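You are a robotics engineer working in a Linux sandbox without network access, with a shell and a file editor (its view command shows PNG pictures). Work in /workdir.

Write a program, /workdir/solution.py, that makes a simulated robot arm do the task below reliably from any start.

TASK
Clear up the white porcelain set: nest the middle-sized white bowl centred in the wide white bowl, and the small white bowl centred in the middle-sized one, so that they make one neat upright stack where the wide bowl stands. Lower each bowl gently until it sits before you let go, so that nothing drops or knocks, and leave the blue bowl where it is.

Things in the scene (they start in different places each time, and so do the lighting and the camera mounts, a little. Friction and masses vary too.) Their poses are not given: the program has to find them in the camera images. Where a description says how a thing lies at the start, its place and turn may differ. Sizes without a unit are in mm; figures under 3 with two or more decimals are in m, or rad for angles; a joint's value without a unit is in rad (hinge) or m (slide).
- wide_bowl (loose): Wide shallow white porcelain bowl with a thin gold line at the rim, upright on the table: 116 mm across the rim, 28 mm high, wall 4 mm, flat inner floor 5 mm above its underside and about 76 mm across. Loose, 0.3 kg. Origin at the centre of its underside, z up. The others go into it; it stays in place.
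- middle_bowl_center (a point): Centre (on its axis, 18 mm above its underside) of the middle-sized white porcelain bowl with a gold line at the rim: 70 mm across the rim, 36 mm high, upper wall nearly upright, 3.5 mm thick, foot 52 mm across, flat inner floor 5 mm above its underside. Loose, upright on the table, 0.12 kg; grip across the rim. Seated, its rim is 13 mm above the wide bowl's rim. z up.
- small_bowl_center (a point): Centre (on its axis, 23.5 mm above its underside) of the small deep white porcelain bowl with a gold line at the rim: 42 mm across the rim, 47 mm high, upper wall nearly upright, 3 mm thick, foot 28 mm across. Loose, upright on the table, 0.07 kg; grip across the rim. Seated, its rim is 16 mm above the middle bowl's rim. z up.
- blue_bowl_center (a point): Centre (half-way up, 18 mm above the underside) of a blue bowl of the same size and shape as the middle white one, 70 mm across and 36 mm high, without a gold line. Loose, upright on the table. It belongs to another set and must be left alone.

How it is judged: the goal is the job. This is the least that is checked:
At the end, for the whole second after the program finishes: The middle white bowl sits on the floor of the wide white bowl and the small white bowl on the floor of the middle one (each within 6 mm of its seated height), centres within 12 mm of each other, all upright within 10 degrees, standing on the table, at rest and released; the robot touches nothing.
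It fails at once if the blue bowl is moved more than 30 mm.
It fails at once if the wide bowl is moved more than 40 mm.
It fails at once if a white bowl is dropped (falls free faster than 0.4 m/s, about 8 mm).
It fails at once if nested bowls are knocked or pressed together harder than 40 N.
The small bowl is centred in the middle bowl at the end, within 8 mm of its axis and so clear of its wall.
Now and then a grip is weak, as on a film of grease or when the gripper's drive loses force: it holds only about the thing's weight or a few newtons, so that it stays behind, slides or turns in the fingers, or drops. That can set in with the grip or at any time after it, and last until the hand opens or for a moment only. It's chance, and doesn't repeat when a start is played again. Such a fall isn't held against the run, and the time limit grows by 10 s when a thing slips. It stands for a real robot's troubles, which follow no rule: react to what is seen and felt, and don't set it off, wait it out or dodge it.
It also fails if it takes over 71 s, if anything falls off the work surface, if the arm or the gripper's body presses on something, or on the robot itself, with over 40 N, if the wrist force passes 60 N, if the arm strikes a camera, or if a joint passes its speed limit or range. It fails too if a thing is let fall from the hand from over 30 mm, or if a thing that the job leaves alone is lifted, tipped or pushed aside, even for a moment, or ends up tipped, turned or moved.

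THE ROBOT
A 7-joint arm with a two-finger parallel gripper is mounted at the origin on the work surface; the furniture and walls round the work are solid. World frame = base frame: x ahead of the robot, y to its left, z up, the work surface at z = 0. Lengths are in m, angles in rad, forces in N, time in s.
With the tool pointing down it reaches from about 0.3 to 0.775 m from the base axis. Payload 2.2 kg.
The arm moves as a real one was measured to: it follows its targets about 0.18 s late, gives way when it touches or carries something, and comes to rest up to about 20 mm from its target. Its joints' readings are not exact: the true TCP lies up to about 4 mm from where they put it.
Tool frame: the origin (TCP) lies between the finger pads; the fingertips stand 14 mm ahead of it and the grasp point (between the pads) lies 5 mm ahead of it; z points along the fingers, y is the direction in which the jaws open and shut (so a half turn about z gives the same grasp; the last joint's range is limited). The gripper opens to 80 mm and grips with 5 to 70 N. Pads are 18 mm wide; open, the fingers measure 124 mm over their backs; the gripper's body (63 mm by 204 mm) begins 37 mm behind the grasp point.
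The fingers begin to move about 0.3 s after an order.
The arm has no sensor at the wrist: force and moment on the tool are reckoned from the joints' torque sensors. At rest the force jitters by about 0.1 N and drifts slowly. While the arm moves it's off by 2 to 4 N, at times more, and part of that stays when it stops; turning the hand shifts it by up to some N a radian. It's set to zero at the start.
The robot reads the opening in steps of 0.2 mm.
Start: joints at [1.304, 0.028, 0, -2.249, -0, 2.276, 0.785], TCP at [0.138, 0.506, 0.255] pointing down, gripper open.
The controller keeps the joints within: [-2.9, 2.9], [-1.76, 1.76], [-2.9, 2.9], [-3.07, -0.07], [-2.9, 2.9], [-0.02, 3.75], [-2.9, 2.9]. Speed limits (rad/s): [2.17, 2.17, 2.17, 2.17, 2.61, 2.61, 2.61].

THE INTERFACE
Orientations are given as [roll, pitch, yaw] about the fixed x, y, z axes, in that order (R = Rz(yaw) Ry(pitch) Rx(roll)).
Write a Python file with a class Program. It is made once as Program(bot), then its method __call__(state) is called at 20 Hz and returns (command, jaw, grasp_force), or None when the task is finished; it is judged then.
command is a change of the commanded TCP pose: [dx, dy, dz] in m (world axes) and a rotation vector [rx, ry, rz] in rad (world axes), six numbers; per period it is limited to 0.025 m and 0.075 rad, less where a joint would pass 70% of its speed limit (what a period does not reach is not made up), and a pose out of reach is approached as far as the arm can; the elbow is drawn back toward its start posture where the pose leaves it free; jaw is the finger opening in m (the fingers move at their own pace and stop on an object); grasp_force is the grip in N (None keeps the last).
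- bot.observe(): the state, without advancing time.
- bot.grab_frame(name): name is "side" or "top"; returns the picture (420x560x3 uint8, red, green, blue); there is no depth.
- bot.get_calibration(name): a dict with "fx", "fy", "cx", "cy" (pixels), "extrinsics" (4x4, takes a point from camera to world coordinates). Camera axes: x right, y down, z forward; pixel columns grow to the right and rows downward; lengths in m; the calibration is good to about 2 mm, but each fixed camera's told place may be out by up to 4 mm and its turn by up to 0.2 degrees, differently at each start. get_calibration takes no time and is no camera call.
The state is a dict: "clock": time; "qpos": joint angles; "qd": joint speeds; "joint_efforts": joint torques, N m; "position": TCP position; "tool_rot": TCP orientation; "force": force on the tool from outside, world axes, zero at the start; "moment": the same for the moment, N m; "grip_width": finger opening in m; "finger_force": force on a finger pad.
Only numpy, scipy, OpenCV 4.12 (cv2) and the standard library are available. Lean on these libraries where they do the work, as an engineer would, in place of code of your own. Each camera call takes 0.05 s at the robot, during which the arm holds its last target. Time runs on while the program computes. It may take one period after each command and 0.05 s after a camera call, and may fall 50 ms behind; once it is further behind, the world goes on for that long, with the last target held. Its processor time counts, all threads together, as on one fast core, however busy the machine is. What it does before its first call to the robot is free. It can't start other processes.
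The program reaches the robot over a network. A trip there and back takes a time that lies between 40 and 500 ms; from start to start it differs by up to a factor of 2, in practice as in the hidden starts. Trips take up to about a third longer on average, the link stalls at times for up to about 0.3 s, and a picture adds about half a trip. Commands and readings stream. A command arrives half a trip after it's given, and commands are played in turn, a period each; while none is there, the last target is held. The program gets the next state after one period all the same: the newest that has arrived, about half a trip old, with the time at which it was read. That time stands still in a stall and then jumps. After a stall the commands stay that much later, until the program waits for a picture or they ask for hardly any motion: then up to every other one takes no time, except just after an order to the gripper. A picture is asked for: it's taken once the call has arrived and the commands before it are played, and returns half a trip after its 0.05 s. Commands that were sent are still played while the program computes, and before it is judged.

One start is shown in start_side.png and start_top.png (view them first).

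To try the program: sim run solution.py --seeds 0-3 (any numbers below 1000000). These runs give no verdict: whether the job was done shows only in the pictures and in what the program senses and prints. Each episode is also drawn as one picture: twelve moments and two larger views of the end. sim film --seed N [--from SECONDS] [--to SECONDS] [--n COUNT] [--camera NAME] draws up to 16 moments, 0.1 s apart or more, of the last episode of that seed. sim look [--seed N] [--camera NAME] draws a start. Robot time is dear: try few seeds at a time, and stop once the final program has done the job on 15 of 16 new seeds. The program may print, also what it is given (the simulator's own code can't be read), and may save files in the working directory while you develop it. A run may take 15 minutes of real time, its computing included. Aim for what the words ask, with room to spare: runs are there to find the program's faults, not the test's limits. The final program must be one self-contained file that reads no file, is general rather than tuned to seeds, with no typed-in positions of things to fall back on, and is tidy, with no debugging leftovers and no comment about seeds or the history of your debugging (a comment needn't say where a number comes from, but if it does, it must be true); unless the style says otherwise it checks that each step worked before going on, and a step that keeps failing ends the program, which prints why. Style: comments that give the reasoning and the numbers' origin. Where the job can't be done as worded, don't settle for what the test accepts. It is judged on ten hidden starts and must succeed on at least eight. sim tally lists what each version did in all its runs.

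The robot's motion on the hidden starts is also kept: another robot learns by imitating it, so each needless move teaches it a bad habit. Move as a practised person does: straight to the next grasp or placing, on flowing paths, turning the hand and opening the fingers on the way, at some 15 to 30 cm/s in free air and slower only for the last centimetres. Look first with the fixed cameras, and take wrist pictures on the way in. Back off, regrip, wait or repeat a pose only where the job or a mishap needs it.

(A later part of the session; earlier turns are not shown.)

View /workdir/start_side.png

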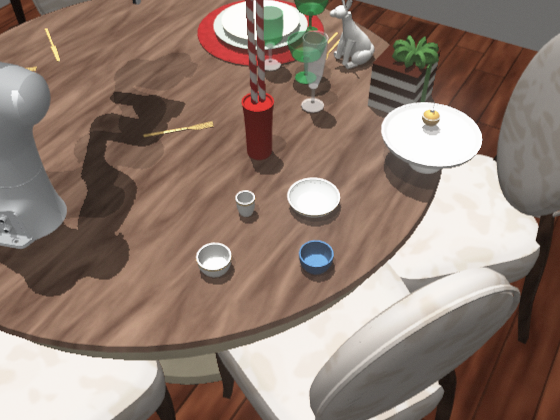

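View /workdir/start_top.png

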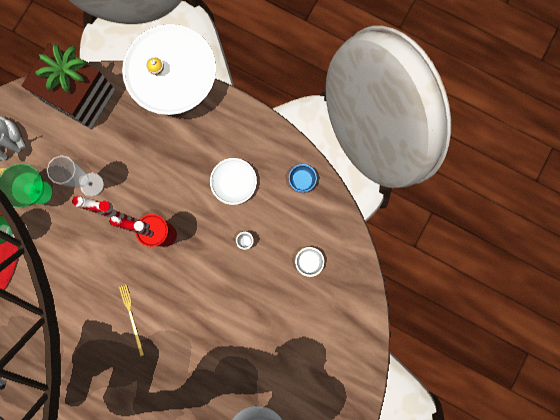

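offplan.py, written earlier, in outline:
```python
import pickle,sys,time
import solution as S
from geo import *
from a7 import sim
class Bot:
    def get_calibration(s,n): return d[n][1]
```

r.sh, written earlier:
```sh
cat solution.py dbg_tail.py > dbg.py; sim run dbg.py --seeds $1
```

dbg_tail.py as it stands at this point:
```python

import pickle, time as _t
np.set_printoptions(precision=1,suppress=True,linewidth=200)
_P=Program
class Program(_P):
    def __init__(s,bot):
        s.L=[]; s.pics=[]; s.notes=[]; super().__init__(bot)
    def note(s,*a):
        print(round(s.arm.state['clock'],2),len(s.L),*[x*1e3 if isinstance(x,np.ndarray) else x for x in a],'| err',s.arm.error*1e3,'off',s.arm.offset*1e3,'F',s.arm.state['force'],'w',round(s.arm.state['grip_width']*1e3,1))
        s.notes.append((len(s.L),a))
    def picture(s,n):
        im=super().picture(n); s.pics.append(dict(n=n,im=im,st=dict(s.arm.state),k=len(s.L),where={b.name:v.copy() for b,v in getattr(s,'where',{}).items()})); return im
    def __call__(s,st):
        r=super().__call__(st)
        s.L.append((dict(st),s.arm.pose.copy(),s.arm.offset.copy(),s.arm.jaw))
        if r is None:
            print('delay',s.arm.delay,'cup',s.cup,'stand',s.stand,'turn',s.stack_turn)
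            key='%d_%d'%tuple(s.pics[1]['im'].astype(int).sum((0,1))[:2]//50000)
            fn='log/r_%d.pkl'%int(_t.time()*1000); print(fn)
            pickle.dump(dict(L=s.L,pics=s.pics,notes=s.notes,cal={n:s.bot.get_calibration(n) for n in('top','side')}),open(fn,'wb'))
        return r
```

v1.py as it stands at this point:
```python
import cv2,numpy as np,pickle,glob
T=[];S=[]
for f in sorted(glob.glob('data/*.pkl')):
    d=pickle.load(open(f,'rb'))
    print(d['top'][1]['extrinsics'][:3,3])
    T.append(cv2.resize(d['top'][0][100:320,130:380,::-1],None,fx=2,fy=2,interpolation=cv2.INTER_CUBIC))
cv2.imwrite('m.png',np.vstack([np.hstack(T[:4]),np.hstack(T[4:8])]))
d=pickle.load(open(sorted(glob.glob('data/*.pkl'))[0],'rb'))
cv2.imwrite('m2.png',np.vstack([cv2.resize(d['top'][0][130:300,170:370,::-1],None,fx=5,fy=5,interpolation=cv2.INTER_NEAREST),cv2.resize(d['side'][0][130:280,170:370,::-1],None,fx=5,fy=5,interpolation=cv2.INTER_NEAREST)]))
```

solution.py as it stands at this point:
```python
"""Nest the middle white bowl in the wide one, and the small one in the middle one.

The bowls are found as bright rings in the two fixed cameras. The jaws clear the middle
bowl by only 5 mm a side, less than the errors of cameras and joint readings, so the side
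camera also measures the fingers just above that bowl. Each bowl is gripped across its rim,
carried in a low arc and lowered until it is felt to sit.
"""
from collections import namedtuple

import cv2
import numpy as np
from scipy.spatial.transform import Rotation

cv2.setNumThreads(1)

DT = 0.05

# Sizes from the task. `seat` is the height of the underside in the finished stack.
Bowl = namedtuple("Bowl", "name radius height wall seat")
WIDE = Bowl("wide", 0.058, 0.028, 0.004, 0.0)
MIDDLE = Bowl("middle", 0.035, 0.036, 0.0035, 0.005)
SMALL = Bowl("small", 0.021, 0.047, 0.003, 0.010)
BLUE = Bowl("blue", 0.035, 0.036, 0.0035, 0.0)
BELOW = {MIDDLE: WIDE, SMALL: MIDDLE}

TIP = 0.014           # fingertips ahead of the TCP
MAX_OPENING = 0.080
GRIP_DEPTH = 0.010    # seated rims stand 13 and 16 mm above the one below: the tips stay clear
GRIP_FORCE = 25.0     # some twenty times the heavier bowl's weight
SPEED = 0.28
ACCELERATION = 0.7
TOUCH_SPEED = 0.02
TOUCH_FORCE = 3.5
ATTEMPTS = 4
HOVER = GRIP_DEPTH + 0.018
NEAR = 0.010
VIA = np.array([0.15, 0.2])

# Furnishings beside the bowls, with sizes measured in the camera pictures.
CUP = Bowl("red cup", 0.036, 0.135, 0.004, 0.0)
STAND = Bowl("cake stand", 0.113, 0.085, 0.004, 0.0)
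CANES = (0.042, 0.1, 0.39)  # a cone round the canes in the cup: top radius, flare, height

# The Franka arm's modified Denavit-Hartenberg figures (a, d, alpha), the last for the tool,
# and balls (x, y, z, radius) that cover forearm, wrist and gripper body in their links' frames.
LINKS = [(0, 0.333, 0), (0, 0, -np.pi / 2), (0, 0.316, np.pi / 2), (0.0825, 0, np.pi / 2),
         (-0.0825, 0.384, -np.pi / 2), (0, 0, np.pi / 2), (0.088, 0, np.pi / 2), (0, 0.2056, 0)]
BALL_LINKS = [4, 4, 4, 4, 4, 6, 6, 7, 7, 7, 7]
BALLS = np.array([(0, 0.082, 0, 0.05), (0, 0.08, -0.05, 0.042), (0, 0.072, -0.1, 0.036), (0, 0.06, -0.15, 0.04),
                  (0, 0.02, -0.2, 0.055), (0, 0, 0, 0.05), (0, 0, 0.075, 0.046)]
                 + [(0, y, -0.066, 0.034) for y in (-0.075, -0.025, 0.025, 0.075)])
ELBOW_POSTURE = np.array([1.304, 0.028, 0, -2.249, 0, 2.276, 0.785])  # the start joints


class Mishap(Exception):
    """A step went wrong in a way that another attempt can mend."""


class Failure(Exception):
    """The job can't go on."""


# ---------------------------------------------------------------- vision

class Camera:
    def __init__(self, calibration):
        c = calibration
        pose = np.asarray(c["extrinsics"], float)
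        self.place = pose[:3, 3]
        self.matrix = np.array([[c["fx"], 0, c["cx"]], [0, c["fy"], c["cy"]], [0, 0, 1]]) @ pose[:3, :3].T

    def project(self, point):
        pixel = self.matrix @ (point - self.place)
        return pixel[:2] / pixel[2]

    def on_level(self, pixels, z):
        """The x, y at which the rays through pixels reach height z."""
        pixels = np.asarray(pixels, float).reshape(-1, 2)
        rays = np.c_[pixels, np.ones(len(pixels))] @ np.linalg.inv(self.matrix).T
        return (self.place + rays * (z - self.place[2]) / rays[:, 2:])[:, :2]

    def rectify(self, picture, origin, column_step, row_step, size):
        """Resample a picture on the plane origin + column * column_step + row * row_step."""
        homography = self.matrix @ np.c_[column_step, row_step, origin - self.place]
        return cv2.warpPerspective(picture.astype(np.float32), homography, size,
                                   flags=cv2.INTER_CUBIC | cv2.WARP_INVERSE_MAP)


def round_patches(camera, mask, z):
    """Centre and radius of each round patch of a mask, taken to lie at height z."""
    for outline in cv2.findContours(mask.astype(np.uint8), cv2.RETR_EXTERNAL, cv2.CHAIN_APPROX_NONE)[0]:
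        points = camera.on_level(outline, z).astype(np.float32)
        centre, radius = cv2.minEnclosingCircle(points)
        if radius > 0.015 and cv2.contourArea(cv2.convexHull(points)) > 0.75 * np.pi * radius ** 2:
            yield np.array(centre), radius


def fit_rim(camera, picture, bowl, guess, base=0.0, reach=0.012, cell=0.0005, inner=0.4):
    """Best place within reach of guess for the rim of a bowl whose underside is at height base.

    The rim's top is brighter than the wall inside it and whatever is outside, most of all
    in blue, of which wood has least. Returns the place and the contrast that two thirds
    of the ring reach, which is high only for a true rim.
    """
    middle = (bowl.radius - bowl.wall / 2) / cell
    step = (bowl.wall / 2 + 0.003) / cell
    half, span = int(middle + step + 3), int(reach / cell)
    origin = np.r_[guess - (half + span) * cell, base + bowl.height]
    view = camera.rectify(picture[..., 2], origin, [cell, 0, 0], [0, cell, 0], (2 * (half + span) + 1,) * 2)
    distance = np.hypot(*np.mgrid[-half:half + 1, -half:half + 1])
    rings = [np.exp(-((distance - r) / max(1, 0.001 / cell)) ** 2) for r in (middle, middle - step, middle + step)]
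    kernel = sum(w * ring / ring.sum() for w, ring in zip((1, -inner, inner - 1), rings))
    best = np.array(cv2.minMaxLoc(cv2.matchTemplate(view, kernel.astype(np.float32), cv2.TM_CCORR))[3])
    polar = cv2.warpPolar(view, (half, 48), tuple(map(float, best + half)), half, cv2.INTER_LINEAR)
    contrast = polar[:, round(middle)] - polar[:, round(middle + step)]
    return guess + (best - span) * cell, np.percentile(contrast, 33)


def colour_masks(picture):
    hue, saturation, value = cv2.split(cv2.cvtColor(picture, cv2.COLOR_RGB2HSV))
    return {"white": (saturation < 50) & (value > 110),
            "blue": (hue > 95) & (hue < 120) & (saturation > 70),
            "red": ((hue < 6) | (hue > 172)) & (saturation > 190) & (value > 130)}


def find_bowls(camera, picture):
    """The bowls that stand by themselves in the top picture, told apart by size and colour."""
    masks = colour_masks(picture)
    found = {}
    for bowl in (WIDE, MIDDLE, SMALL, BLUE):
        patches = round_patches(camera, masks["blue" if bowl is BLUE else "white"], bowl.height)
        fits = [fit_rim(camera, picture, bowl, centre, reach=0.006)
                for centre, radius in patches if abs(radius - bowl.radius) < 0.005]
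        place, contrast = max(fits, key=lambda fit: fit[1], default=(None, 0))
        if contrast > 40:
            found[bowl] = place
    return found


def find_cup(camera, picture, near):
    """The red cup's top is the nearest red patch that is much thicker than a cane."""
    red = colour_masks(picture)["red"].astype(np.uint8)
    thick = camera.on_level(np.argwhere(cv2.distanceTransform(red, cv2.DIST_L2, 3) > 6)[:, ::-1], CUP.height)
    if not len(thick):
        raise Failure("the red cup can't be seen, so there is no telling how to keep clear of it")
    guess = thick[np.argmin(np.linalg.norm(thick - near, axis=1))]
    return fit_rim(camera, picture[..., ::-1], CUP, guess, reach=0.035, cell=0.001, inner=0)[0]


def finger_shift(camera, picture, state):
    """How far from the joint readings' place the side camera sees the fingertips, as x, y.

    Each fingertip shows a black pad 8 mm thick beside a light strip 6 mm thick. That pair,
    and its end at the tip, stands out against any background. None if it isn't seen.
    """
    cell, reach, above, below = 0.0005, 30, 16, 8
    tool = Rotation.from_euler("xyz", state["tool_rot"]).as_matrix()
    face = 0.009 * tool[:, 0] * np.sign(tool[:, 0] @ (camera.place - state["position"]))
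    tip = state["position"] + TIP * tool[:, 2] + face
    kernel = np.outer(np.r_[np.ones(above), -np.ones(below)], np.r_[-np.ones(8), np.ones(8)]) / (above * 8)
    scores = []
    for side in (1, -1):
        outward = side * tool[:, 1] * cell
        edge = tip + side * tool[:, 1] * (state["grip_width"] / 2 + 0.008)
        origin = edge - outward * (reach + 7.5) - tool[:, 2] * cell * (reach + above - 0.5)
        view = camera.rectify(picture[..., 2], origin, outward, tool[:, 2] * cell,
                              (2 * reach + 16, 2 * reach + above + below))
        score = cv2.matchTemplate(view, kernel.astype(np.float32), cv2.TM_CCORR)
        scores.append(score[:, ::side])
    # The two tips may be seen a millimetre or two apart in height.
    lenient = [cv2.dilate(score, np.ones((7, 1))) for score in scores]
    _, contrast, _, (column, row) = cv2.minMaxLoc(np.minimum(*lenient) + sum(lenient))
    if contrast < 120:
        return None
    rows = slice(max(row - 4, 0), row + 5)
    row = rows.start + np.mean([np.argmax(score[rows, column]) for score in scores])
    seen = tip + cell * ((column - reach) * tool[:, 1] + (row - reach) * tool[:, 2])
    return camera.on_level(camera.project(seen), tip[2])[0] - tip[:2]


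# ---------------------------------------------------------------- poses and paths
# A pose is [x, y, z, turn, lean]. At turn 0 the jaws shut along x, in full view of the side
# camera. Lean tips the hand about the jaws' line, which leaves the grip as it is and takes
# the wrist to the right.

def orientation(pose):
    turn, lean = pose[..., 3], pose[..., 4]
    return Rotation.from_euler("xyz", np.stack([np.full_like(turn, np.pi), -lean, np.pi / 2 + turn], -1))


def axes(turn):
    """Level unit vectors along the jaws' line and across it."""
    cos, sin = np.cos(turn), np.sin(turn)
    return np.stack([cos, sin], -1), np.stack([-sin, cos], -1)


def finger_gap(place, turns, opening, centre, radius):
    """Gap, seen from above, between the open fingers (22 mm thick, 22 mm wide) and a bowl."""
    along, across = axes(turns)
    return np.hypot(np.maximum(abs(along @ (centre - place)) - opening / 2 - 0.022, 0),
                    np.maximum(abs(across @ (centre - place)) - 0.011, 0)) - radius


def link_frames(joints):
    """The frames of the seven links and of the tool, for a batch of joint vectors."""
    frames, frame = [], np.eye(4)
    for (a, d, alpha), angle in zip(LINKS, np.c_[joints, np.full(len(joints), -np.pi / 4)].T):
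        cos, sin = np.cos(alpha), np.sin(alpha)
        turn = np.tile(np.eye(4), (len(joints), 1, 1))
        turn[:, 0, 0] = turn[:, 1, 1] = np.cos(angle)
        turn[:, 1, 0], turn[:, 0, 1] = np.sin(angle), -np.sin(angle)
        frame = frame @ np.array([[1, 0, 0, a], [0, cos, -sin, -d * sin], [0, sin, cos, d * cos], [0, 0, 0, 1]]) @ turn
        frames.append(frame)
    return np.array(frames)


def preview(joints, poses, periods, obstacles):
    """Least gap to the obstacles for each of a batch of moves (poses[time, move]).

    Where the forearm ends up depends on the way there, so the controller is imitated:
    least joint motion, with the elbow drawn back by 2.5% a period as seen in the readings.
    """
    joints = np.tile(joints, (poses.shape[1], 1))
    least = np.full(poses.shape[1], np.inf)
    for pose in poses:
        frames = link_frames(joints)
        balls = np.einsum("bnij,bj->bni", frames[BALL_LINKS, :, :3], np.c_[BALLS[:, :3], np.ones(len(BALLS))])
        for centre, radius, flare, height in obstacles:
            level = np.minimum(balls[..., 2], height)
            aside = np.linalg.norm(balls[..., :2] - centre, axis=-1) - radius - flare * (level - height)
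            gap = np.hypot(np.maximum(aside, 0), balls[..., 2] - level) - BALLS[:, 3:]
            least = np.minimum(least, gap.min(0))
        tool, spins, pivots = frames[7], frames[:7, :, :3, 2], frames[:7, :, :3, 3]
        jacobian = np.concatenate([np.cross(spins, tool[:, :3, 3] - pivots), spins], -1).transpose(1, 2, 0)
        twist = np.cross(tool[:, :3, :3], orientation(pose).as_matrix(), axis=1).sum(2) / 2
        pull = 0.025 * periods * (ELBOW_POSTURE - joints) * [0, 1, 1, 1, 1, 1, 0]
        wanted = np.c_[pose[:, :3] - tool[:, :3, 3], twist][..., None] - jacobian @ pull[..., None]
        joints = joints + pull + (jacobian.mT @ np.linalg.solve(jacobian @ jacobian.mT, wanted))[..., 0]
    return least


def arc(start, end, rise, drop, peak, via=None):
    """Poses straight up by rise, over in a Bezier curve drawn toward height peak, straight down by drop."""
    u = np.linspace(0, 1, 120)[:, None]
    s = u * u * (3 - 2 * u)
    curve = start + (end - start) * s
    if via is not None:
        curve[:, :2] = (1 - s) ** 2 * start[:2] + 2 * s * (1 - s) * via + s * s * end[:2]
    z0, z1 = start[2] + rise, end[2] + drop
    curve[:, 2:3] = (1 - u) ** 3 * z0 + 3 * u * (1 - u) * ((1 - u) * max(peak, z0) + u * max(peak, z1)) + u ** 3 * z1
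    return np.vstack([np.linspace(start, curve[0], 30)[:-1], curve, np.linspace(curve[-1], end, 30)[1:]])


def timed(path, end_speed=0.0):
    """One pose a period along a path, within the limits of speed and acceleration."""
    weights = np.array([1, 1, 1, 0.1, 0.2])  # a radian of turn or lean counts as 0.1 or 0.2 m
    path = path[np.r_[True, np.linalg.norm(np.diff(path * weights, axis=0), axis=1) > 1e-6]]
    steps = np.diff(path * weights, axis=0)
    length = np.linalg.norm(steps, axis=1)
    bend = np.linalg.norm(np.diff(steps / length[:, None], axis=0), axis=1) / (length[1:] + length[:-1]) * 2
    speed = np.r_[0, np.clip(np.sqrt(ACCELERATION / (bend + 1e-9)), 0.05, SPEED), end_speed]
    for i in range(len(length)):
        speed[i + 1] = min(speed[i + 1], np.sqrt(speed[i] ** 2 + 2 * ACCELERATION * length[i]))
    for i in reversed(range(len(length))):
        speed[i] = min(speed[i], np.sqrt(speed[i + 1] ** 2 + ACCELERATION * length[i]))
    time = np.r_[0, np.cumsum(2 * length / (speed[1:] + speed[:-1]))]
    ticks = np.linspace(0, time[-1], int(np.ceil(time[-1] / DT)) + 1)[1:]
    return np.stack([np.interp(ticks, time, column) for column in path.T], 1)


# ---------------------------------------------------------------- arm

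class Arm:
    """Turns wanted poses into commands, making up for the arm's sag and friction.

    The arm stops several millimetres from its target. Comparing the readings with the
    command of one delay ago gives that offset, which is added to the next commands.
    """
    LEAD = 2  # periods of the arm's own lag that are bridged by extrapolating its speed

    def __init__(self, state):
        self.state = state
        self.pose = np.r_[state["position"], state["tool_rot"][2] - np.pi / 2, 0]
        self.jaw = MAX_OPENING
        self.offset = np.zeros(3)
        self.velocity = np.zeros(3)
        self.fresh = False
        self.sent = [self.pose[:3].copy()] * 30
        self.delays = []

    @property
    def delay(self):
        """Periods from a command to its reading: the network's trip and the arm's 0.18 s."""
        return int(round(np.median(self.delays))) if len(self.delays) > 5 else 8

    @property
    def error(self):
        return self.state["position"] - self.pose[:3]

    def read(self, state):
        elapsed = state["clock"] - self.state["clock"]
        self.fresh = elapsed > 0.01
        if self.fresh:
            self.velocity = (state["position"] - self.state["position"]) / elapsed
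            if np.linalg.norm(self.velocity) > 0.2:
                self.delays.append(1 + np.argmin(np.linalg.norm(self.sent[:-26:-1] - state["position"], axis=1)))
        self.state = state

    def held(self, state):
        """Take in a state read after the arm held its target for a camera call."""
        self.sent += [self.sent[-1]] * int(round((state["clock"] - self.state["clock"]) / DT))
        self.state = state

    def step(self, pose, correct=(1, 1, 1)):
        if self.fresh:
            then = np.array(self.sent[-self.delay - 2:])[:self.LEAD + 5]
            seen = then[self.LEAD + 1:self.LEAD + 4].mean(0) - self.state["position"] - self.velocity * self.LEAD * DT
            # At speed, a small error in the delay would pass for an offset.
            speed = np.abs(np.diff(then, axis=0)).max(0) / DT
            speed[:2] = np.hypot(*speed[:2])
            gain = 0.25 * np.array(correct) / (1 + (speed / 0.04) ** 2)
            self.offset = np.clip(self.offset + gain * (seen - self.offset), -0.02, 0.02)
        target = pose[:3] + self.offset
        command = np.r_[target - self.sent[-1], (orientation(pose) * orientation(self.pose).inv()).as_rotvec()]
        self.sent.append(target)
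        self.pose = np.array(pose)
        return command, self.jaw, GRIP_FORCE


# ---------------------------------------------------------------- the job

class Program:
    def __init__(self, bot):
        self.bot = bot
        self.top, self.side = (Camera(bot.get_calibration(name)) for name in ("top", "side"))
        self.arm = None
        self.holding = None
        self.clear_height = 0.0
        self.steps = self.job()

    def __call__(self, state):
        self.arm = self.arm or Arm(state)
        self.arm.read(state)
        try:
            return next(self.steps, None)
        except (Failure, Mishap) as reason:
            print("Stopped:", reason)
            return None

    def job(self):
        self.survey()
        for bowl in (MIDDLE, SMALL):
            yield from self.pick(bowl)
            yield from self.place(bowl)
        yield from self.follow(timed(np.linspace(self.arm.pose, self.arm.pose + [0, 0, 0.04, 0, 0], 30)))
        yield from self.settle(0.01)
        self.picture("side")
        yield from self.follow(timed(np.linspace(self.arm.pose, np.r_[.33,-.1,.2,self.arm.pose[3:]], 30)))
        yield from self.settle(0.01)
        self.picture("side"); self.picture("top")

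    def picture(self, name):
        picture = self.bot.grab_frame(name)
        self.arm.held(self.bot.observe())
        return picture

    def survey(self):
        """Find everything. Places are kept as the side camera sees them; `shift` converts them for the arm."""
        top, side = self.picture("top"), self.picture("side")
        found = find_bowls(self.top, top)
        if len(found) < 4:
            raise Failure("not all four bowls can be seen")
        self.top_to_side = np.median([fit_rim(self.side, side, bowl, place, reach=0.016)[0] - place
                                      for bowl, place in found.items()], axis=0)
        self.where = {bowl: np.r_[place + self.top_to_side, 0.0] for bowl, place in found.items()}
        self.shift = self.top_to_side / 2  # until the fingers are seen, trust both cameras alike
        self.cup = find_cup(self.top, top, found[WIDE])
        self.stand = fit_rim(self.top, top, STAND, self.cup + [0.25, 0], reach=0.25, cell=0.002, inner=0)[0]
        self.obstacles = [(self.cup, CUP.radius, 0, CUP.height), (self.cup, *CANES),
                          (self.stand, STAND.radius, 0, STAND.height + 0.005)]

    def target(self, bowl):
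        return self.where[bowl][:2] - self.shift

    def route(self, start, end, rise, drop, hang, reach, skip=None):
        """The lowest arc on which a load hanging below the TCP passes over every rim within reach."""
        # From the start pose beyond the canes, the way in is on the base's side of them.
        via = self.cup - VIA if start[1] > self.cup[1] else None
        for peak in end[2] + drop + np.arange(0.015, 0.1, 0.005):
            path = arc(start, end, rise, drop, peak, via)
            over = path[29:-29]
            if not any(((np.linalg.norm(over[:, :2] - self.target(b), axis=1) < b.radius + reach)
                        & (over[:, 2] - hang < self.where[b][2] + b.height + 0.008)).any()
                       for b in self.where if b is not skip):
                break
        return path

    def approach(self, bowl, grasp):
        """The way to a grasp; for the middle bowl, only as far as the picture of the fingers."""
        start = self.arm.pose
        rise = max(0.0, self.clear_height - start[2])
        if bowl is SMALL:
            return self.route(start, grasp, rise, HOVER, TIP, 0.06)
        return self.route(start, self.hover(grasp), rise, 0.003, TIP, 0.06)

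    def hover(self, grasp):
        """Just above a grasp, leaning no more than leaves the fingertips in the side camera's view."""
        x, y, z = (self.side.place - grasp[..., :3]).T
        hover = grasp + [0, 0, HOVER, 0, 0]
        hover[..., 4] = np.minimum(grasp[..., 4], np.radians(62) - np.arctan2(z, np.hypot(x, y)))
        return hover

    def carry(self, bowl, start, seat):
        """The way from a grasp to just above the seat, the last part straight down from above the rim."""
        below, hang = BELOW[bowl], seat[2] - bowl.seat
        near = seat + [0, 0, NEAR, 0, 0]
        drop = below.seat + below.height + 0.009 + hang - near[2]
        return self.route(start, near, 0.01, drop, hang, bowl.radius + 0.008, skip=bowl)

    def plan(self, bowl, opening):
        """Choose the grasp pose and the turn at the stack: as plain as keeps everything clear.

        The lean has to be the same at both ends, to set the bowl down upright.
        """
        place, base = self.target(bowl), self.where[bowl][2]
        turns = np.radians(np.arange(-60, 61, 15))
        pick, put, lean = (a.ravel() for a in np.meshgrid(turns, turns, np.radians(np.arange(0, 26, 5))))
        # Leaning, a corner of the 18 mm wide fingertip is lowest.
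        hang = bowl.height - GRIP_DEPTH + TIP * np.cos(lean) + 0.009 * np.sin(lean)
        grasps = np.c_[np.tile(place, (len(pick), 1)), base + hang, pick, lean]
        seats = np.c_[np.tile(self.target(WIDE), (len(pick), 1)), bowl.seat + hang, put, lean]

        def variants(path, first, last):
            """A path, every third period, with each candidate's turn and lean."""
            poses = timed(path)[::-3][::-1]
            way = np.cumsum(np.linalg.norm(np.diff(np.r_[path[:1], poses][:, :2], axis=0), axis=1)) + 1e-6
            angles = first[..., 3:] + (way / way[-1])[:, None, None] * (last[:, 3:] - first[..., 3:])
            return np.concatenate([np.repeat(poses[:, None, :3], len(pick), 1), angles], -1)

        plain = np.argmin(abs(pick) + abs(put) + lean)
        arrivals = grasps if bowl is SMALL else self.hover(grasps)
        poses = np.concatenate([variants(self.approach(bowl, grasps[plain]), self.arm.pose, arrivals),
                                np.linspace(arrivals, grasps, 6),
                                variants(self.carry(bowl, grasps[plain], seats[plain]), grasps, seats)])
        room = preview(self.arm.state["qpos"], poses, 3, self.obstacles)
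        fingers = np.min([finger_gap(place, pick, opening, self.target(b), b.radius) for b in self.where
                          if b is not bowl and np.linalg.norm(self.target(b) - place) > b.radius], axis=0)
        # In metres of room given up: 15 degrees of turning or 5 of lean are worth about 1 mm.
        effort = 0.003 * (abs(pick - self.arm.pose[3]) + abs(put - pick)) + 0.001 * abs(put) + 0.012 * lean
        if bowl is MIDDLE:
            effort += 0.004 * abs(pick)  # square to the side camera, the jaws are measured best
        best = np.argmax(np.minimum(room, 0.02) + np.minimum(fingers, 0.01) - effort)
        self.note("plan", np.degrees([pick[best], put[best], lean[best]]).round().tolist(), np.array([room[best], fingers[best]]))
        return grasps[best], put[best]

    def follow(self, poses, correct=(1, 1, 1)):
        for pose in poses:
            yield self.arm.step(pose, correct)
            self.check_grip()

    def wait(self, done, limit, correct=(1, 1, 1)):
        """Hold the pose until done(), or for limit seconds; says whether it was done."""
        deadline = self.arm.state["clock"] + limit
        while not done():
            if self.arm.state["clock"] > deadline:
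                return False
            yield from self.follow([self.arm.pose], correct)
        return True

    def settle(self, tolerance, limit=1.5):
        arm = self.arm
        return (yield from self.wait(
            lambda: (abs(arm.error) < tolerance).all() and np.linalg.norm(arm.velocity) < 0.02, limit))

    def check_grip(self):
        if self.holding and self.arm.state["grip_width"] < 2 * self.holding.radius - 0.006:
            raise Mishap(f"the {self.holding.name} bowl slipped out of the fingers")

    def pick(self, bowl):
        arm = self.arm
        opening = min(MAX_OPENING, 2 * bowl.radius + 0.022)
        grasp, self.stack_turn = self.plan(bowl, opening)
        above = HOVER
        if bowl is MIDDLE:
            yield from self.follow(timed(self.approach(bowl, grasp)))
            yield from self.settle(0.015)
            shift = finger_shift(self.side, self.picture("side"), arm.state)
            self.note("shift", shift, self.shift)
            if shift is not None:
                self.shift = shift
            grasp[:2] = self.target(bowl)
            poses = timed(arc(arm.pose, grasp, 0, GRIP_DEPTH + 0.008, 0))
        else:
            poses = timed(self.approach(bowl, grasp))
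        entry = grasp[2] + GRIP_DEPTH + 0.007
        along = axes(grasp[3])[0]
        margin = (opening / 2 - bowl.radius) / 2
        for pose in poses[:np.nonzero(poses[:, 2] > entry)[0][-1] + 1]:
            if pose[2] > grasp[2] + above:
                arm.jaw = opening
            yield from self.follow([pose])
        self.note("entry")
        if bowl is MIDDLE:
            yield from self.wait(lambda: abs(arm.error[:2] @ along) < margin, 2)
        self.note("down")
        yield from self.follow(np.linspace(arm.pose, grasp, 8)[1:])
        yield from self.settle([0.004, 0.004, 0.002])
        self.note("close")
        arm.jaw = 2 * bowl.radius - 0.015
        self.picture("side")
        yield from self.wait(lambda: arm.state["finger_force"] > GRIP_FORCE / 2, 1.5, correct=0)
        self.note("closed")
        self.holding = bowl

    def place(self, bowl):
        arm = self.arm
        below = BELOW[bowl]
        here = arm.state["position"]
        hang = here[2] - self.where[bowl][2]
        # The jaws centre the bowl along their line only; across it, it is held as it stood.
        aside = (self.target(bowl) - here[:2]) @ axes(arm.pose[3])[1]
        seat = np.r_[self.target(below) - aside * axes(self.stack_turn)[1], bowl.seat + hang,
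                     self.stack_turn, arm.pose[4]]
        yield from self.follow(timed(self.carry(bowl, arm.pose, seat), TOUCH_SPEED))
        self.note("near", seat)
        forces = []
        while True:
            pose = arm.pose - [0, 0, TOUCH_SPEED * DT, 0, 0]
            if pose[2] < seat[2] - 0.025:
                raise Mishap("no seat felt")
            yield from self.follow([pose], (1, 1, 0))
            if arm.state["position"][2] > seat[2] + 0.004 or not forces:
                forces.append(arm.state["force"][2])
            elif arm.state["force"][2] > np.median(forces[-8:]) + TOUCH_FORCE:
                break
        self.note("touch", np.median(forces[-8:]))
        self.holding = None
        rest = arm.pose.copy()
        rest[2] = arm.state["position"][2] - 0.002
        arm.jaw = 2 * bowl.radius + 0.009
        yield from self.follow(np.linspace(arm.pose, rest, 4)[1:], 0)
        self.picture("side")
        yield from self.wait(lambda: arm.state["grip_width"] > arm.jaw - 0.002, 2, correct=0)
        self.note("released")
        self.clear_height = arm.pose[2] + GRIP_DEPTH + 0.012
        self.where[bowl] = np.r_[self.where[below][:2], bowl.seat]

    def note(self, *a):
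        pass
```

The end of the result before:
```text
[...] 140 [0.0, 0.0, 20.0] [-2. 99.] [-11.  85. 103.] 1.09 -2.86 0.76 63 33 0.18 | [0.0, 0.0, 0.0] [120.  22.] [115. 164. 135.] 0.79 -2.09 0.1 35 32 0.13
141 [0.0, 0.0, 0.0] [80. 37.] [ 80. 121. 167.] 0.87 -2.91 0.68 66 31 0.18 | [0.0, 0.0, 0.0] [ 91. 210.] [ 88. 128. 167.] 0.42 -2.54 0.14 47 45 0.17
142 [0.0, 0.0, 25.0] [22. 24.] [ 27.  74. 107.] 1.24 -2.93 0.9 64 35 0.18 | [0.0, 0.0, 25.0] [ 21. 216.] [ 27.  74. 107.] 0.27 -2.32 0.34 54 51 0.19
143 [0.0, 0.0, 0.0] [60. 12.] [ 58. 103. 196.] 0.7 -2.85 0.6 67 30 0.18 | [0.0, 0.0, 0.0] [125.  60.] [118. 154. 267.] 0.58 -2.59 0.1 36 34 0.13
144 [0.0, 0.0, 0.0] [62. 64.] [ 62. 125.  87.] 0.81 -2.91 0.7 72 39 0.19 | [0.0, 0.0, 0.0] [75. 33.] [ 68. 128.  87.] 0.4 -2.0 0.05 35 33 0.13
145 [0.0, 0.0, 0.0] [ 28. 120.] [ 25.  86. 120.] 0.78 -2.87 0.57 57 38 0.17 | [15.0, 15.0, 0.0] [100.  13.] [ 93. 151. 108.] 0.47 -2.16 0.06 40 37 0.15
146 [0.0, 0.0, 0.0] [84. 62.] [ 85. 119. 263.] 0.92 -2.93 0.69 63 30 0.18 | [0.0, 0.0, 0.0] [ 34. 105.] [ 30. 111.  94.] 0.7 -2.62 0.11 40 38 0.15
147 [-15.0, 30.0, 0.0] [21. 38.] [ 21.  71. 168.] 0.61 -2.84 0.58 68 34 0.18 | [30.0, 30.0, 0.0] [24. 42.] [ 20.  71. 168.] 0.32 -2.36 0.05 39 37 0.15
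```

```bash
cd /workdir; cat > scan.py <<'E'
from offplan import *
from multiprocessing import Pool
def f(a):
    via,sp,zf=a; S.VIA=np.array(via); S.SPEED=sp
    if not hasattr(S,'arc0'): S.arc0=S.arc
    def arc(start,end,rise,drop,peak,via=None):
        p=S.arc0(start,end,rise,drop,peak,via)
        if via is not None and zf:
            u=np.linspace(0,1,120); z0=start[2]; z1=end[2]+drop
            p[29:-29,2]=(1-u)**3*z0+3*u*(1-u)*((1-u)*zf+u*peak)+u**3*z1
        return p
    S.arc=arc
    R=[one(L[k],False)[1][0] for k in (100,103,105,113,117,118,126,133,136,140,142,139,132,119)]
    return a,np.array([r[0].min() for r in R]),np.array([r[1]*100 for r in R]),np.mean([r[4] for r in R]).round()
for r in Pool(4).imap(f,[(v,sp,zf) for sp in (.22,) for zf in (0,.35) for v in ((.15,.2),(.12,.2),(.15,.12),(.11,.14),(.15,.28),(.1,.28))]): print(*r)
E
export OMP_NUM_THREADS=1 OPENBLAS_NUM_THREADS=1; python3 scan.py
```

```text
((0.15, 0.2), 0.22, 0) [31. 98.  7. 32. 25. 34. -9.  2. -3. -9. 27. 38. 24. 20.] [ 75.  77.  66. 140.  81. 107.  89.  86.  72.  83.  92.  66.  56.  80.] 77.0
((0.12, 0.2), 0.22, 0) [ 31.  84.   1.  32.  25.  21. -10.   0.  -7. -10.  27.  38.  20.  20.] [ 71.  72.  65. 120.  75.  92.  83.  81.  68.  77.  84.  63.  56.  75.] 77.0
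((0.15, 0.12), 0.22, 0) [ 31.  84. -18.  32.  25.  21. -23. -15. -26. -27.  27.  38.   4.  16.] [ 69.  71.  66. 112.  74.  90.  79.  76.  65.  74.  81.  59.  56.  80.] 76.0
((0.11, 0.14), 0.22, 0) [ 31.  70. -18.  32.  25.  21. -21. -14. -25. -26.  27.  38.   4.  16.] [ 65.  66.  66. 100.  69.  81.  75.  72.  62.  70.  75.  56.  56.  75.] 76.0
((0.15, 0.28), 0.22, 0) [ 31. 110.  24.   5.  25.  34.  -5.  12.  17.   2.  27.  38.  25.  21.] [ 81.  82.  67. 207.  85. 127. 102.  97.  73.  92. 104.  72.  57.  89.] 79.0
((0.1, 0.28), 0.22, 0) [31. 89. 19. 32. 25. 21. -3. 14. 13.  5. 27. 38. 25. 22.] [ 72.  73.  67. 131.  76.  98.  88.  85.  67.  82.  88.  66.  56.  79.] 79.0
((0.15, 0.2), 0.22, 0.35) [ 31.  94.   7.  32.  25.  34. -10.   1.  -3.  -9.  27.  38.  22.  19.] [ 78.  83.  64. 168.  84. 124.  90.  87.  70.  83.  96.  68.  56.  81.] 79.0
((0.12, 0.2), 0.22, 0.35) [ 31.  81.   4.  32.  25.  20. -10.   1.  -6. -11.  27.  38.  18.  19.] [ 73.  78.  66. 144.  78. 102.  84.  81.  67.  77.  89.  65.  56.  77.] 79.0
((0.15, 0.12), 0.22, 0.35) [ 31.  81. -15.  32.  25.  20. -25. -15. -25. -27.  27.  38.   8.  17.] [ 72.  77.  64. 130.  77.  97.  80.  78.  65.  74.  86.  62.  57.  82.] 78.0
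((0.11, 0.14), 0.22, 0.35) [ 31.  66. -14.  33.  25.  21. -23. -13. -24. -25.  27.  38.   6.  17.] [ 67.  71.  61. 114.  72.  89.  76.  74.  62.  71.  80.  60.  56.  78.] 78.0
((0.15, 0.28), 0.22, 0.35) [ 31. 107.  22.  32.  25.  35.  -6.  11.  17.   1.  27.  38.  24.  20.] [ 83.  88.  67. 196.  89. 147. 107. 101.  71.  96. 112.  75.  56.  93.] 81.0
((0.1, 0.28), 0.22, 0.35) [31. 86. 17. 32. 25. 35. -4. 13. 14.  4. 27. 38. 25. 22.] [ 74.  78.  67. 152.  79. 113.  91.  86.  66.  80.  93.  68.  56.  81.] 81.0
```

```bash
cd /workdir; sed -i 's/np.radians(62)/np.radians(HL)/; s/^VIA = .*/VIA = np.array([0.11, 0.26])\nHL = 62/' solution.py; cat > scan.py <<'E'
from offplan import *
from multiprocessing import Pool
def f(a):
    via,sp,hl=a; S.VIA=np.array(via); S.SPEED=sp; S.HL=hl
    R=[one(L[k],False) for k in (105,126,133,136,140,119)]
    return a,np.array([r[1][0][0].min() for r in R]),np.array([r[1][0][1]*100 for r in R]),np.mean([r[1][0][4] for r in R]).round(),[r[0][0][0] for r in R]
for r in Pool(4).imap(f,[(v,sp,hl) for sp in (.25,.15) for hl in (62,66,70) for v in ((.11,.26),(.11,.34))]): print(*r)
E
export OMP_NUM_THREADS=1 OPENBLAS_NUM_THREADS=1; python3 scan.py
```

```text
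((0.11, 0.26), 0.25, 62) [14. -4. 12. 10.  3. 21.] [ 76. 102.  99.  82.  95.  92.] 70.0 [[0.0, 0.0, 0.0], [0.0, 0.0, 20.0], [0.0, 0.0, 20.0], [0.0, 0.0, 20.0], [0.0, 0.0, 20.0], [0.0, 0.0, 10.0]]
((0.11, 0.34), 0.25, 62) [38. -5. 12. 17.  1. 21.] [ 76. 119. 113.  75. 106. 103.] 73.0 [[0.0, 0.0, 0.0], [0.0, 0.0, 20.0], [0.0, 0.0, 20.0], [0.0, 0.0, 10.0], [15.0, 15.0, 20.0], [0.0, 0.0, 10.0]]
((0.11, 0.26), 0.25, 66) [14.  8. 21. 13.  9. 21.] [ 76. 110. 107.  86. 102.  92.] 70.0 [[0.0, 0.0, 0.0], [15.0, 15.0, 25.0], [0.0, 0.0, 25.0], [0.0, 0.0, 20.0], [15.0, 15.0, 25.0], [0.0, 0.0, 10.0]]
((0.11, 0.34), 0.25, 66) [ 38. -15.  19.  17.  10.  21.] [ 76. 177. 119.  75. 119. 103.] 74.0 [[0.0, 0.0, 0.0], [-45.0, -45.0, 25.0], [15.0, 15.0, 25.0], [0.0, 0.0, 10.0], [0.0, 0.0, 25.0], [0.0, 0.0, 10.0]]
((0.11, 0.26), 0.25, 70) [14.  0. 24. 13. 14. 21.] [ 76. 150. 126.  86. 108.  92.] 70.0 [[0.0, 0.0, 0.0], [-30.0, -30.0, 25.0], [-15.0, -15.0, 25.0], [0.0, 0.0, 20.0], [0.0, 0.0, 25.0], [0.0, 0.0, 10.0]]
((0.11, 0.34), 0.25, 70) [38.  8. 24. 17. 15. 21.] [ 76. 160. 156.  75. 129. 103.] 74.0 [[0.0, 0.0, 0.0], [-15.0, -15.0, 25.0], [-15.0, -15.0, 25.0], [0.0, 0.0, 10.0], [0.0, 0.0, 25.0], [0.0, 0.0, 10.0]]
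((0.11, 0.26), 0.15, 62) [17.  2. 16. 12.  6. 23.] [47. 56. 53. 45. 52. 50.] 106.0 [[0.0, 0.0, 0.0], [15.0, 15.0, 20.0], [0.0, 0.0, 20.0], [0.0, 0.0, 20.0], [0.0, 0.0, 20.0], [0.0, 0.0, 10.0]]
((0.11, 0.34), 0.15, 62) [41.  2. 18. 16. 11. 23.] [47. 59. 56. 37. 55. 52.] 111.0 [[0.0, 0.0, 0.0], [15.0, 15.0, 20.0], [0.0, 0.0, 20.0], [0.0, 0.0, 5.0], [15.0, 15.0, 20.0], [0.0, 0.0, 10.0]]
((0.11, 0.26), 0.15, 66) [17. 12. 19. 14. 12. 23.] [47. 60. 55. 47. 56. 50.] 106.0 [[0.0, 0.0, 0.0], [0.0, 0.0, 25.0], [0.0, 0.0, 20.0], [0.0, 0.0, 20.0], [0.0, 0.0, 25.0], [0.0, 0.0, 10.0]]
((0.11, 0.34), 0.15, 66) [41. 12. 23. 16. 19. 23.] [47. 63. 58. 37. 59. 52.] 111.0 [[0.0, 0.0, 0.0], [0.0, 0.0, 25.0], [0.0, 0.0, 20.0], [0.0, 0.0, 5.0], [0.0, 0.0, 25.0], [0.0, 0.0, 10.0]]
((0.11, 0.26), 0.15, 70) [17. 18. 19. 14. 16. 23.] [47. 63. 55. 47. 58. 50.] 106.0 [[0.0, 0.0, 0.0], [0.0, 0.0, 25.0], [0.0, 0.0, 20.0], [0.0, 0.0, 20.0], [0.0, 0.0, 25.0], [0.0, 0.0, 10.0]]
((0.11, 0.34), 0.15, 70) [41. 19. 23. 16. 25. 23.] [47. 67. 58. 37. 62. 52.] 111.0 [[0.0, 0.0, 0.0], [0.0, 0.0, 25.0], [0.0, 0.0, 20.0], [0.0, 0.0, 5.0], [0.0, 0.0, 25.0], [0.0, 0.0, 10.0]]
```

```bash
cd /workdir; python3 - <<'E'
s=open('solution.py').read()
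s=s.replace("VIA = np.array([0.11, 0.26])\nHL = 62","VIA = np.array([0.11, 0.30])").replace("np.radians(HL)","np.radians(68)").replace("SPEED = 0.28","SPEED = 0.26")
a=s.index('def preview'); b=s.index('def arc(')
s=s[:a]+'''def joint_move(joints, frames, poses, periods=1):
    """The joint motion with which the controller goes to poses, for a batch of arms.

    It takes the least motion, and draws the elbow back by 2.5% a period (fitted to readings).
    """
    tool, spins, pivots = frames[7], frames[:7, :, :3, 2], frames[:7, :, :3, 3]
    jacobian = np.concatenate([np.cross(spins, tool[:, :3, 3] - pivots), spins], -1).transpose(1, 2, 0)
    twist = np.cross(tool[:, :3, :3], orientation(poses).as_matrix(), axis=1).sum(2) / 2
    pull = 0.025 * periods * (START_JOINTS - joints) * [0, 1, 1, 1, 1, 1, 0]
    wanted = np.c_[poses[:, :3] - tool[:, :3, 3], twist][..., None] - jacobian @ pull[..., None]
    return pull + (jacobian.mT @ np.linalg.solve(jacobian @ jacobian.mT, wanted))[..., 0]


def preview(joints, poses, periods, obstacles):
    """For a batch of moves (poses[time, move]): least gap to the obstacles, and peak joint speed.

    Where the forearm ends up depends on the way there, so each move is played through.
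    """
    joints = np.tile(joints, (poses.shape[1], 1))
    least, peak = np.inf, 0
    for pose in poses:
        frames = link_frames(joints)
        balls = np.einsum("bnij,bj->bni", frames[BALL_LINKS, :, :3], np.c_[BALLS[:, :3], np.ones(len(BALLS))])
        for centre, radius, flare, height in obstacles:
            level = np.minimum(balls[..., 2], height)
            aside = np.linalg.norm(balls[..., :2] - centre, axis=-1) - radius - flare * (level - height)
            gap = np.hypot(np.maximum(aside, 0), balls[..., 2] - level) - BALLS[:, 3:]
            least = np.minimum(least, gap.min(0))
        move = joint_move(joints, frames, pose, periods)
        peak = np.maximum(peak, (abs(move) / JOINT_STEP / periods).max(1))
        joints = joints + move
    return least, peak


'''+s[b:]
s=s.replace("ELBOW_POSTURE = np.array([1.304, 0.028, 0, -2.249, 0, 2.276, 0.785])  # the start joints","""START_JOINTS = np.array([1.304, 0.028, 0, -2.249, 0, 2.276, 0.785])
# The controller drops whatever motion would take a joint past 70% of its speed limit.
JOINT_STEP = 0.55 * np.array([2.17] * 4 + [2.61] * 3) * DT""")
s=s.replace('room = preview(self.arm.state["qpos"], poses','room, haste = preview(self.arm.joints[0], poses')
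s=s.replace("+ 0.012 * lean\n","+ 0.012 * lean\n        effort += 0.01 * np.maximum(haste - 1.3, 0)\n")
s=s.replace("        self.delays = []\n","        self.delays = []\n        self.joints = np.array([state[\"qpos\"]])  # of the wanted pose, not the lagging readings\n")
s=s.replace('''    def step(self, pose''','''    def pace(self, pose):
        """The share of the way to a pose that the joints can go in one period."""
        move = joint_move(self.joints, link_frames(self.joints), pose[None])
        return 1 / np.clip((abs(move) / JOINT_STEP).max(), 1, 5)

    def step(self, pose''')
s=s.replace("        self.pose = np.array(pose)\n","        self.pose = np.array(pose)\n        self.joints = self.joints + joint_move(self.joints, link_frames(self.joints), self.pose[None])\n")
s=s.replace('''        for pose in poses:
            yield self.arm.step(pose, correct)
            self.check_grip()
''','''        """Play poses a period each, or more slowly where a joint would be too fast."""
        path = make_interp_spline(np.arange(len(poses) + 1), np.vstack([self.arm.pose, poses]), k=1)
        at = 0
        while at < len(poses):
            at = min(at + self.arm.pace(path(min(at + 1, len(poses)))), len(poses))
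            yield self.arm.step(path(at), correct)
            self.check_grip()
''').replace("from scipy.spatial","from scipy.interpolate import make_interp_spline\nfrom scipy.spatial")
a=s.index("        for pose in poses[:np.nonzero"); b=s.index('        self.note("entry")')
s=s[:a]+"        yield from self.follow(poses[:np.nonzero(poses[:, 2] > entry)[0][-1] + 1])\n"+s[b:]
s=s.replace("        above = HOVER\n","").replace("            poses = timed(self.approach(bowl, grasp))\n","""            poses = timed(self.approach(bowl, grasp))
            yield from self.follow(poses[:10])
            arm.jaw = opening
            poses = poses[10:]
""")
s=s.replace("-0.02, 0.02)","-0.03, 0.03)")
a=s.index('    cell, reach, above, below = '); b=s.index('# ---------------------------------------------------------------- poses')
s=s[:a]+'''    cell, reach, above, below = 0.0005, 30, 12, 8
    tool = Rotation.from_euler("xyz", state["tool_rot"]).as_matrix()
    sight = state["position"] - camera.place
    face = -0.009 * tool[:, 0] * np.sign(tool[:, 0] @ sight)
    tip = state["position"] + TIP * tool[:, 2] + face
    down = np.cross(sight, tool[:, 1])
    down *= -np.sign(down[2]) / np.linalg.norm(down)
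    brightness = np.log(picture[..., 2] + 10.0)  # ratios are the same in light and shade
    kernel = np.outer(np.r_[np.ones(above), -np.ones(below)], np.r_[-np.ones(8), np.ones(8)]) / (above * 8)
    scores = []
    for side in (1, -1):
        outward = side * tool[:, 1] * cell
        edge = tip + side * tool[:, 1] * (state["grip_width"] / 2 + 0.008)
        origin = edge - outward * (reach + 7.5) - down * cell * (reach + above - 0.5)
        view = camera.rectify(brightness, origin, outward, down * cell, (2 * reach + 16, 2 * reach + above + below))
        scores.append(cv2.matchTemplate(view, kernel.astype(np.float32), cv2.TM_CCORR)[:, ::side])
    # The two tips may be seen a few millimetres apart in height.
    lenient = [cv2.dilate(score, np.ones((7, 1))) for score in scores]
    _, contrast, _, (column, row) = cv2.minMaxLoc((np.minimum(*lenient) + sum(lenient)) / 3)
    print(contrast)
    if contrast < 0.3:
        return None
    rows = slice(max(row - 4, 0), row + 5)
    row = rows.start + np.mean([np.argmax(score[rows, column]) for score in scores])
    seen = tip + cell * ((column - reach) * tool[:, 1] + (row - reach) * down)
    return camera.on_level(camera.project(seen), tip[2])[0] - tip[:2]


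'''+s[b:]
open('solution.py','w').write(s)
d=open('dbg_tail.py').read()
d=d.replace("'cup',s.cup,'stand',s.stand","'cup',s.cup*1e3,'stand',s.stand*1e3")
open('dbg_tail.py','w').write(d)
E
cat > off2.py <<'E'
import pickle,glob
from solution import *
np.set_printoptions(precision=1,suppress=True,linewidth=200)
for f in sorted(glob.glob('data/*.pkl')):
    d=pickle.load(open(f,'rb')); T=Camera(d['top'][1]); im=d['top'][0]
    b=find_bowls(T,im); c=find_cup(T,im,b[WIDE]); print(c*1e3, fit_rim(T,im,STAND,c+[.25,0],reach=.25,cell=.002,inner=0)[0]*1e3)
for f in sorted(glob.glob('log/e1_*')):
    d=pickle.load(open(f,'rb'))
    print([finger_shift(Camera(d['cal'][n]),im,o)*1e3 for n,im,o,i in d['pics'][2:] if n=='side'])
for f in sorted(glob.glob('log/r_*')):
    d=pickle.load(open(f,'rb')); p=d['pics'][2]
    print(finger_shift(Camera(d['cal']['side']),p['im'],p['st'])*1e3)
E
python3 off2.py;  sh r.sh 2; sh r.sh 142
```

```text
[487.4 218.1] [881.4 188.1]
[491.3 222.9] [885.3 192.9]
[484.8 225.7] [878.8 195.7]
[491.  221.7] [885.  189.7]
[483.7 221.9] [877.7 189.9]
[487.4 220.6] [879.4 190.6]
[487.6 221. ] [883.6 191. ]
[487.5 221.1] [883.5 193.1]
0.683652937412262
0.7413137555122375
0.752943217754364
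0.7563199400901794
[array([1.5, 1. ]), array([1.5, 0.7]), array([ 1.6, -1.5]), array([2., 1.])]
0.7671992182731628
0.6812179088592529
0.7417487502098083
0.7273241877555847
[array([-0.4,  9.8]), array([0.2, 9.4]), array([ 1.1, 11.9]), array([1.7, 9.5])]
0.5730732679367065
[0.5 9.1]
0.4023643732070923
[-2.8  8.2]
seed 2: ran (21.81 s, 0.23 s of it while the program computed)
  peaks (forces smoothed over 0.04 s; joint_speed as a share of its limit): {'wrist_N': 3.55, 'joint_speed': 0.64}
  printed:
    0.3 0 plan [15.0, 0.0, 20.0] [14.8 76.7] | err [ 0. -0.  0.] off [0. 0. 0.] F [ 0.  -0.1 -0.1] w 80.6
    0.5775265693664551
    4.28 73 shift [ 0.7 12.4] [-0.9  1.8] | err [-4.6  0.7 -3.3] off [ 3.2 -1.2  0.5] F [ 0.5 -0.1  2.5] w 79.9
    4.53 78 entry | err [-0.6  9.5  6.3] off [ 4.5 -0.5  3.1] F [1.2 0.9 3.1] w 79.9
    4.53 78 down | err [-0.6  9.5  6.3] off [ 4.5 -0.5  3.1] F [1.2 0.9 3.1] w 79.9
    5.33 94 close | err [-2.7  1.2  1.8] off [ 6.9 -2.1  0.6] F [ 1.7 -0.2  2.1] w 79.9
    6.05 105 closed | err [ 0.3 -0.6 -0.2] off [ 6.9 -2.1  0.6] F [-1.5  0.7  6.3] w 68.6
    7.76 139 near [692.4  94.   47.    0.  349.1] | err [-3.7  0.2 10.6] off [ 5.3 -1.4  0.9] F [-0.9 -1.  -1. ] w 68.6
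    8.46 153 touch -0.9441504613307842 | err [-0.5  0.4  4.3] off [ 9.4 -1.2  0.9] F [-0.7 -1.4  4. ] w 68.6
    9.03 161 released | err [1.  0.3 1.4] off [ 9.4 -1.2  0.9] F [ 0.  -1.6  0. ] w 78.3
    9.03 161 plan [0.0, 0.0, 5.0] [21.  84.5] | err [1.  0.3 1.4] off [ 9.4 -1.2  0.9] F [ 0.  -1.6  0. ] w 78.3
    10.88 198 entry | err [16.3 15.  13. ] off [ 2.7 -2.3  5.3] F [ 0.3 -1.  -1. ] w 64.0
    10.88 198 down | err [16.3 15.  13. ] off [ 2.7 -2.3  5.3] F [ 0.3 -1.  -1. ] w 64.0
    11.72 215 close | err [-0.9  1.7  1.7] off [ 1.6 -4.1  2. ] F [ 0.7 -1.6  0.8] w 64.0
    12.62 228 closed | err [-1.2 -0.3  1.3] off [ 1.6 -4.1  2. ] F [ 1.4 -1.4  0.5] w 41.3
    14.61 268 near [692.4  94.3  63.    0.   87.3] | err [-5.2 -1.8 18.7] off [ 4.3 -4.4  2. ] F [1.5 0.9 1. ] w 41.1
    15.41 284 touch -0.5945819248032698 | err [-0.1 -1.5  6.1] off [ 8.8 -1.2  2. ] F [-0.8  1.3  4.7] w 41.1
    15.93 291 released | err [ 0.8 -1.   2. ] off [ 8.8 -1.2  2. ] F [-0.6  1.   1.4] w 49.3
    delay 7 cup [491.3 222.9] stand [885.3 192.9] turn 0.0
    log/r_1799220986672.pkl
seed 2 drawn, picture: /workdir/pics/film_13_2.png
1 run
seed 142: ran (23.66 s, 0.37 s of it while the program computed)
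  peaks (forces smoothed over 0.04 s; joint_speed as a share of its limit): {'wrist_N': 19.75, 'joint_speed': 0.63}
  printed:
    0.27 0 plan [60.0, 30.0, 25.0] [21.7 57.2] | err [-0.  0.  0.] off [0. 0. 0.] F [ 0. -0.  0.] w 80.6
    0.1157751977443695
    4.61 78 shift None [-0.2 -0.1] | err [-3.8  1.4 -6.2] off [ 2.9 -2.   1.3] F [-4.4 -2.7  2.6] w 79.9
    4.97 85 entry | err [-1.2  0.3  4.8] off [ 3.6 -0.8  6.4] F [-4.3 -4.5  2.3] w 79.9
    4.97 85 down | err [-1.2  0.3  4.8] off [ 3.6 -0.8  6.4] F [-4.3 -4.5  2.3] w 79.9
    6.88 123 close | err [2.4 1.3 1.2] off [  4.8   5.1 -18. ] F [-2.9 -5.8  2.4] w 79.9
    7.6 134 closed | err [ -1.2   7.5 -20.4] off [  4.8   5.1 -18. ] F [-2.5 -2.9  4.5] w 67.0
    9.35 169 near [582.2 127.2  27.1 523.6 436.3] | err [-5.9 -3.8 14.3] off [ 5.5 -1.3  0.3] F [-2.1 -3.6  0.9] w 66.5
    10.7 196 touch 8.916416140743902 | err [ 0.7  0.4 20.9] off [8.1 0.8 0.3] F [-7.5 -4.  12.6] w 66.5
    13.07 240 released | err [1.4 0.7 2.7] off [8.1 0.8 0.3] F [-4.9 -2.8  3. ] w 68.3
    13.07 240 plan [30.0, 30.0, 25.0] [ 29.1 191.1] | err [1.4 0.7 2.7] off [8.1 0.8 0.3] F [-4.9 -2.8  3. ] w 68.3
    15.47 286 entry | err [16.  29.8 55.8] off [ 2.  -3.4  3.4] F [-1.  -1.3  2. ] w 64.0
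    15.47 286 down | err [16.  29.8 55.8] off [ 2.  -3.4  3.4] F [-1.  -1.3  2. ] w 64.0
    16.77 312 close | err [ 1.1 -1.6  1.9] off [ 4.7 -7.  -2.1] F [-1.3 -0.2  2.5] w 64.0
    17.74 326 closed | err [ 0.4 -0.9 -0. ] off [ 4.7 -7.  -2.1] F [-1.4 -1.   3.1] w 40.0
    20.35 378 near [585.1 122.2  63.5 523.6 436.3] | err [-6.2 -3.3 30. ] off [ 8.7  2.3 -4.5] F [-2.3 -2.6 -1. ] w 40.0
    Stopped: no seat felt
    delay 8 cup [487.8 227.5] stand [881.8 195.5] turn 0.5235987755982988
    log/r_1799221044902.pkl
seed 142 drawn, picture: /workdir/pics/film_14_142.png
1 run
```

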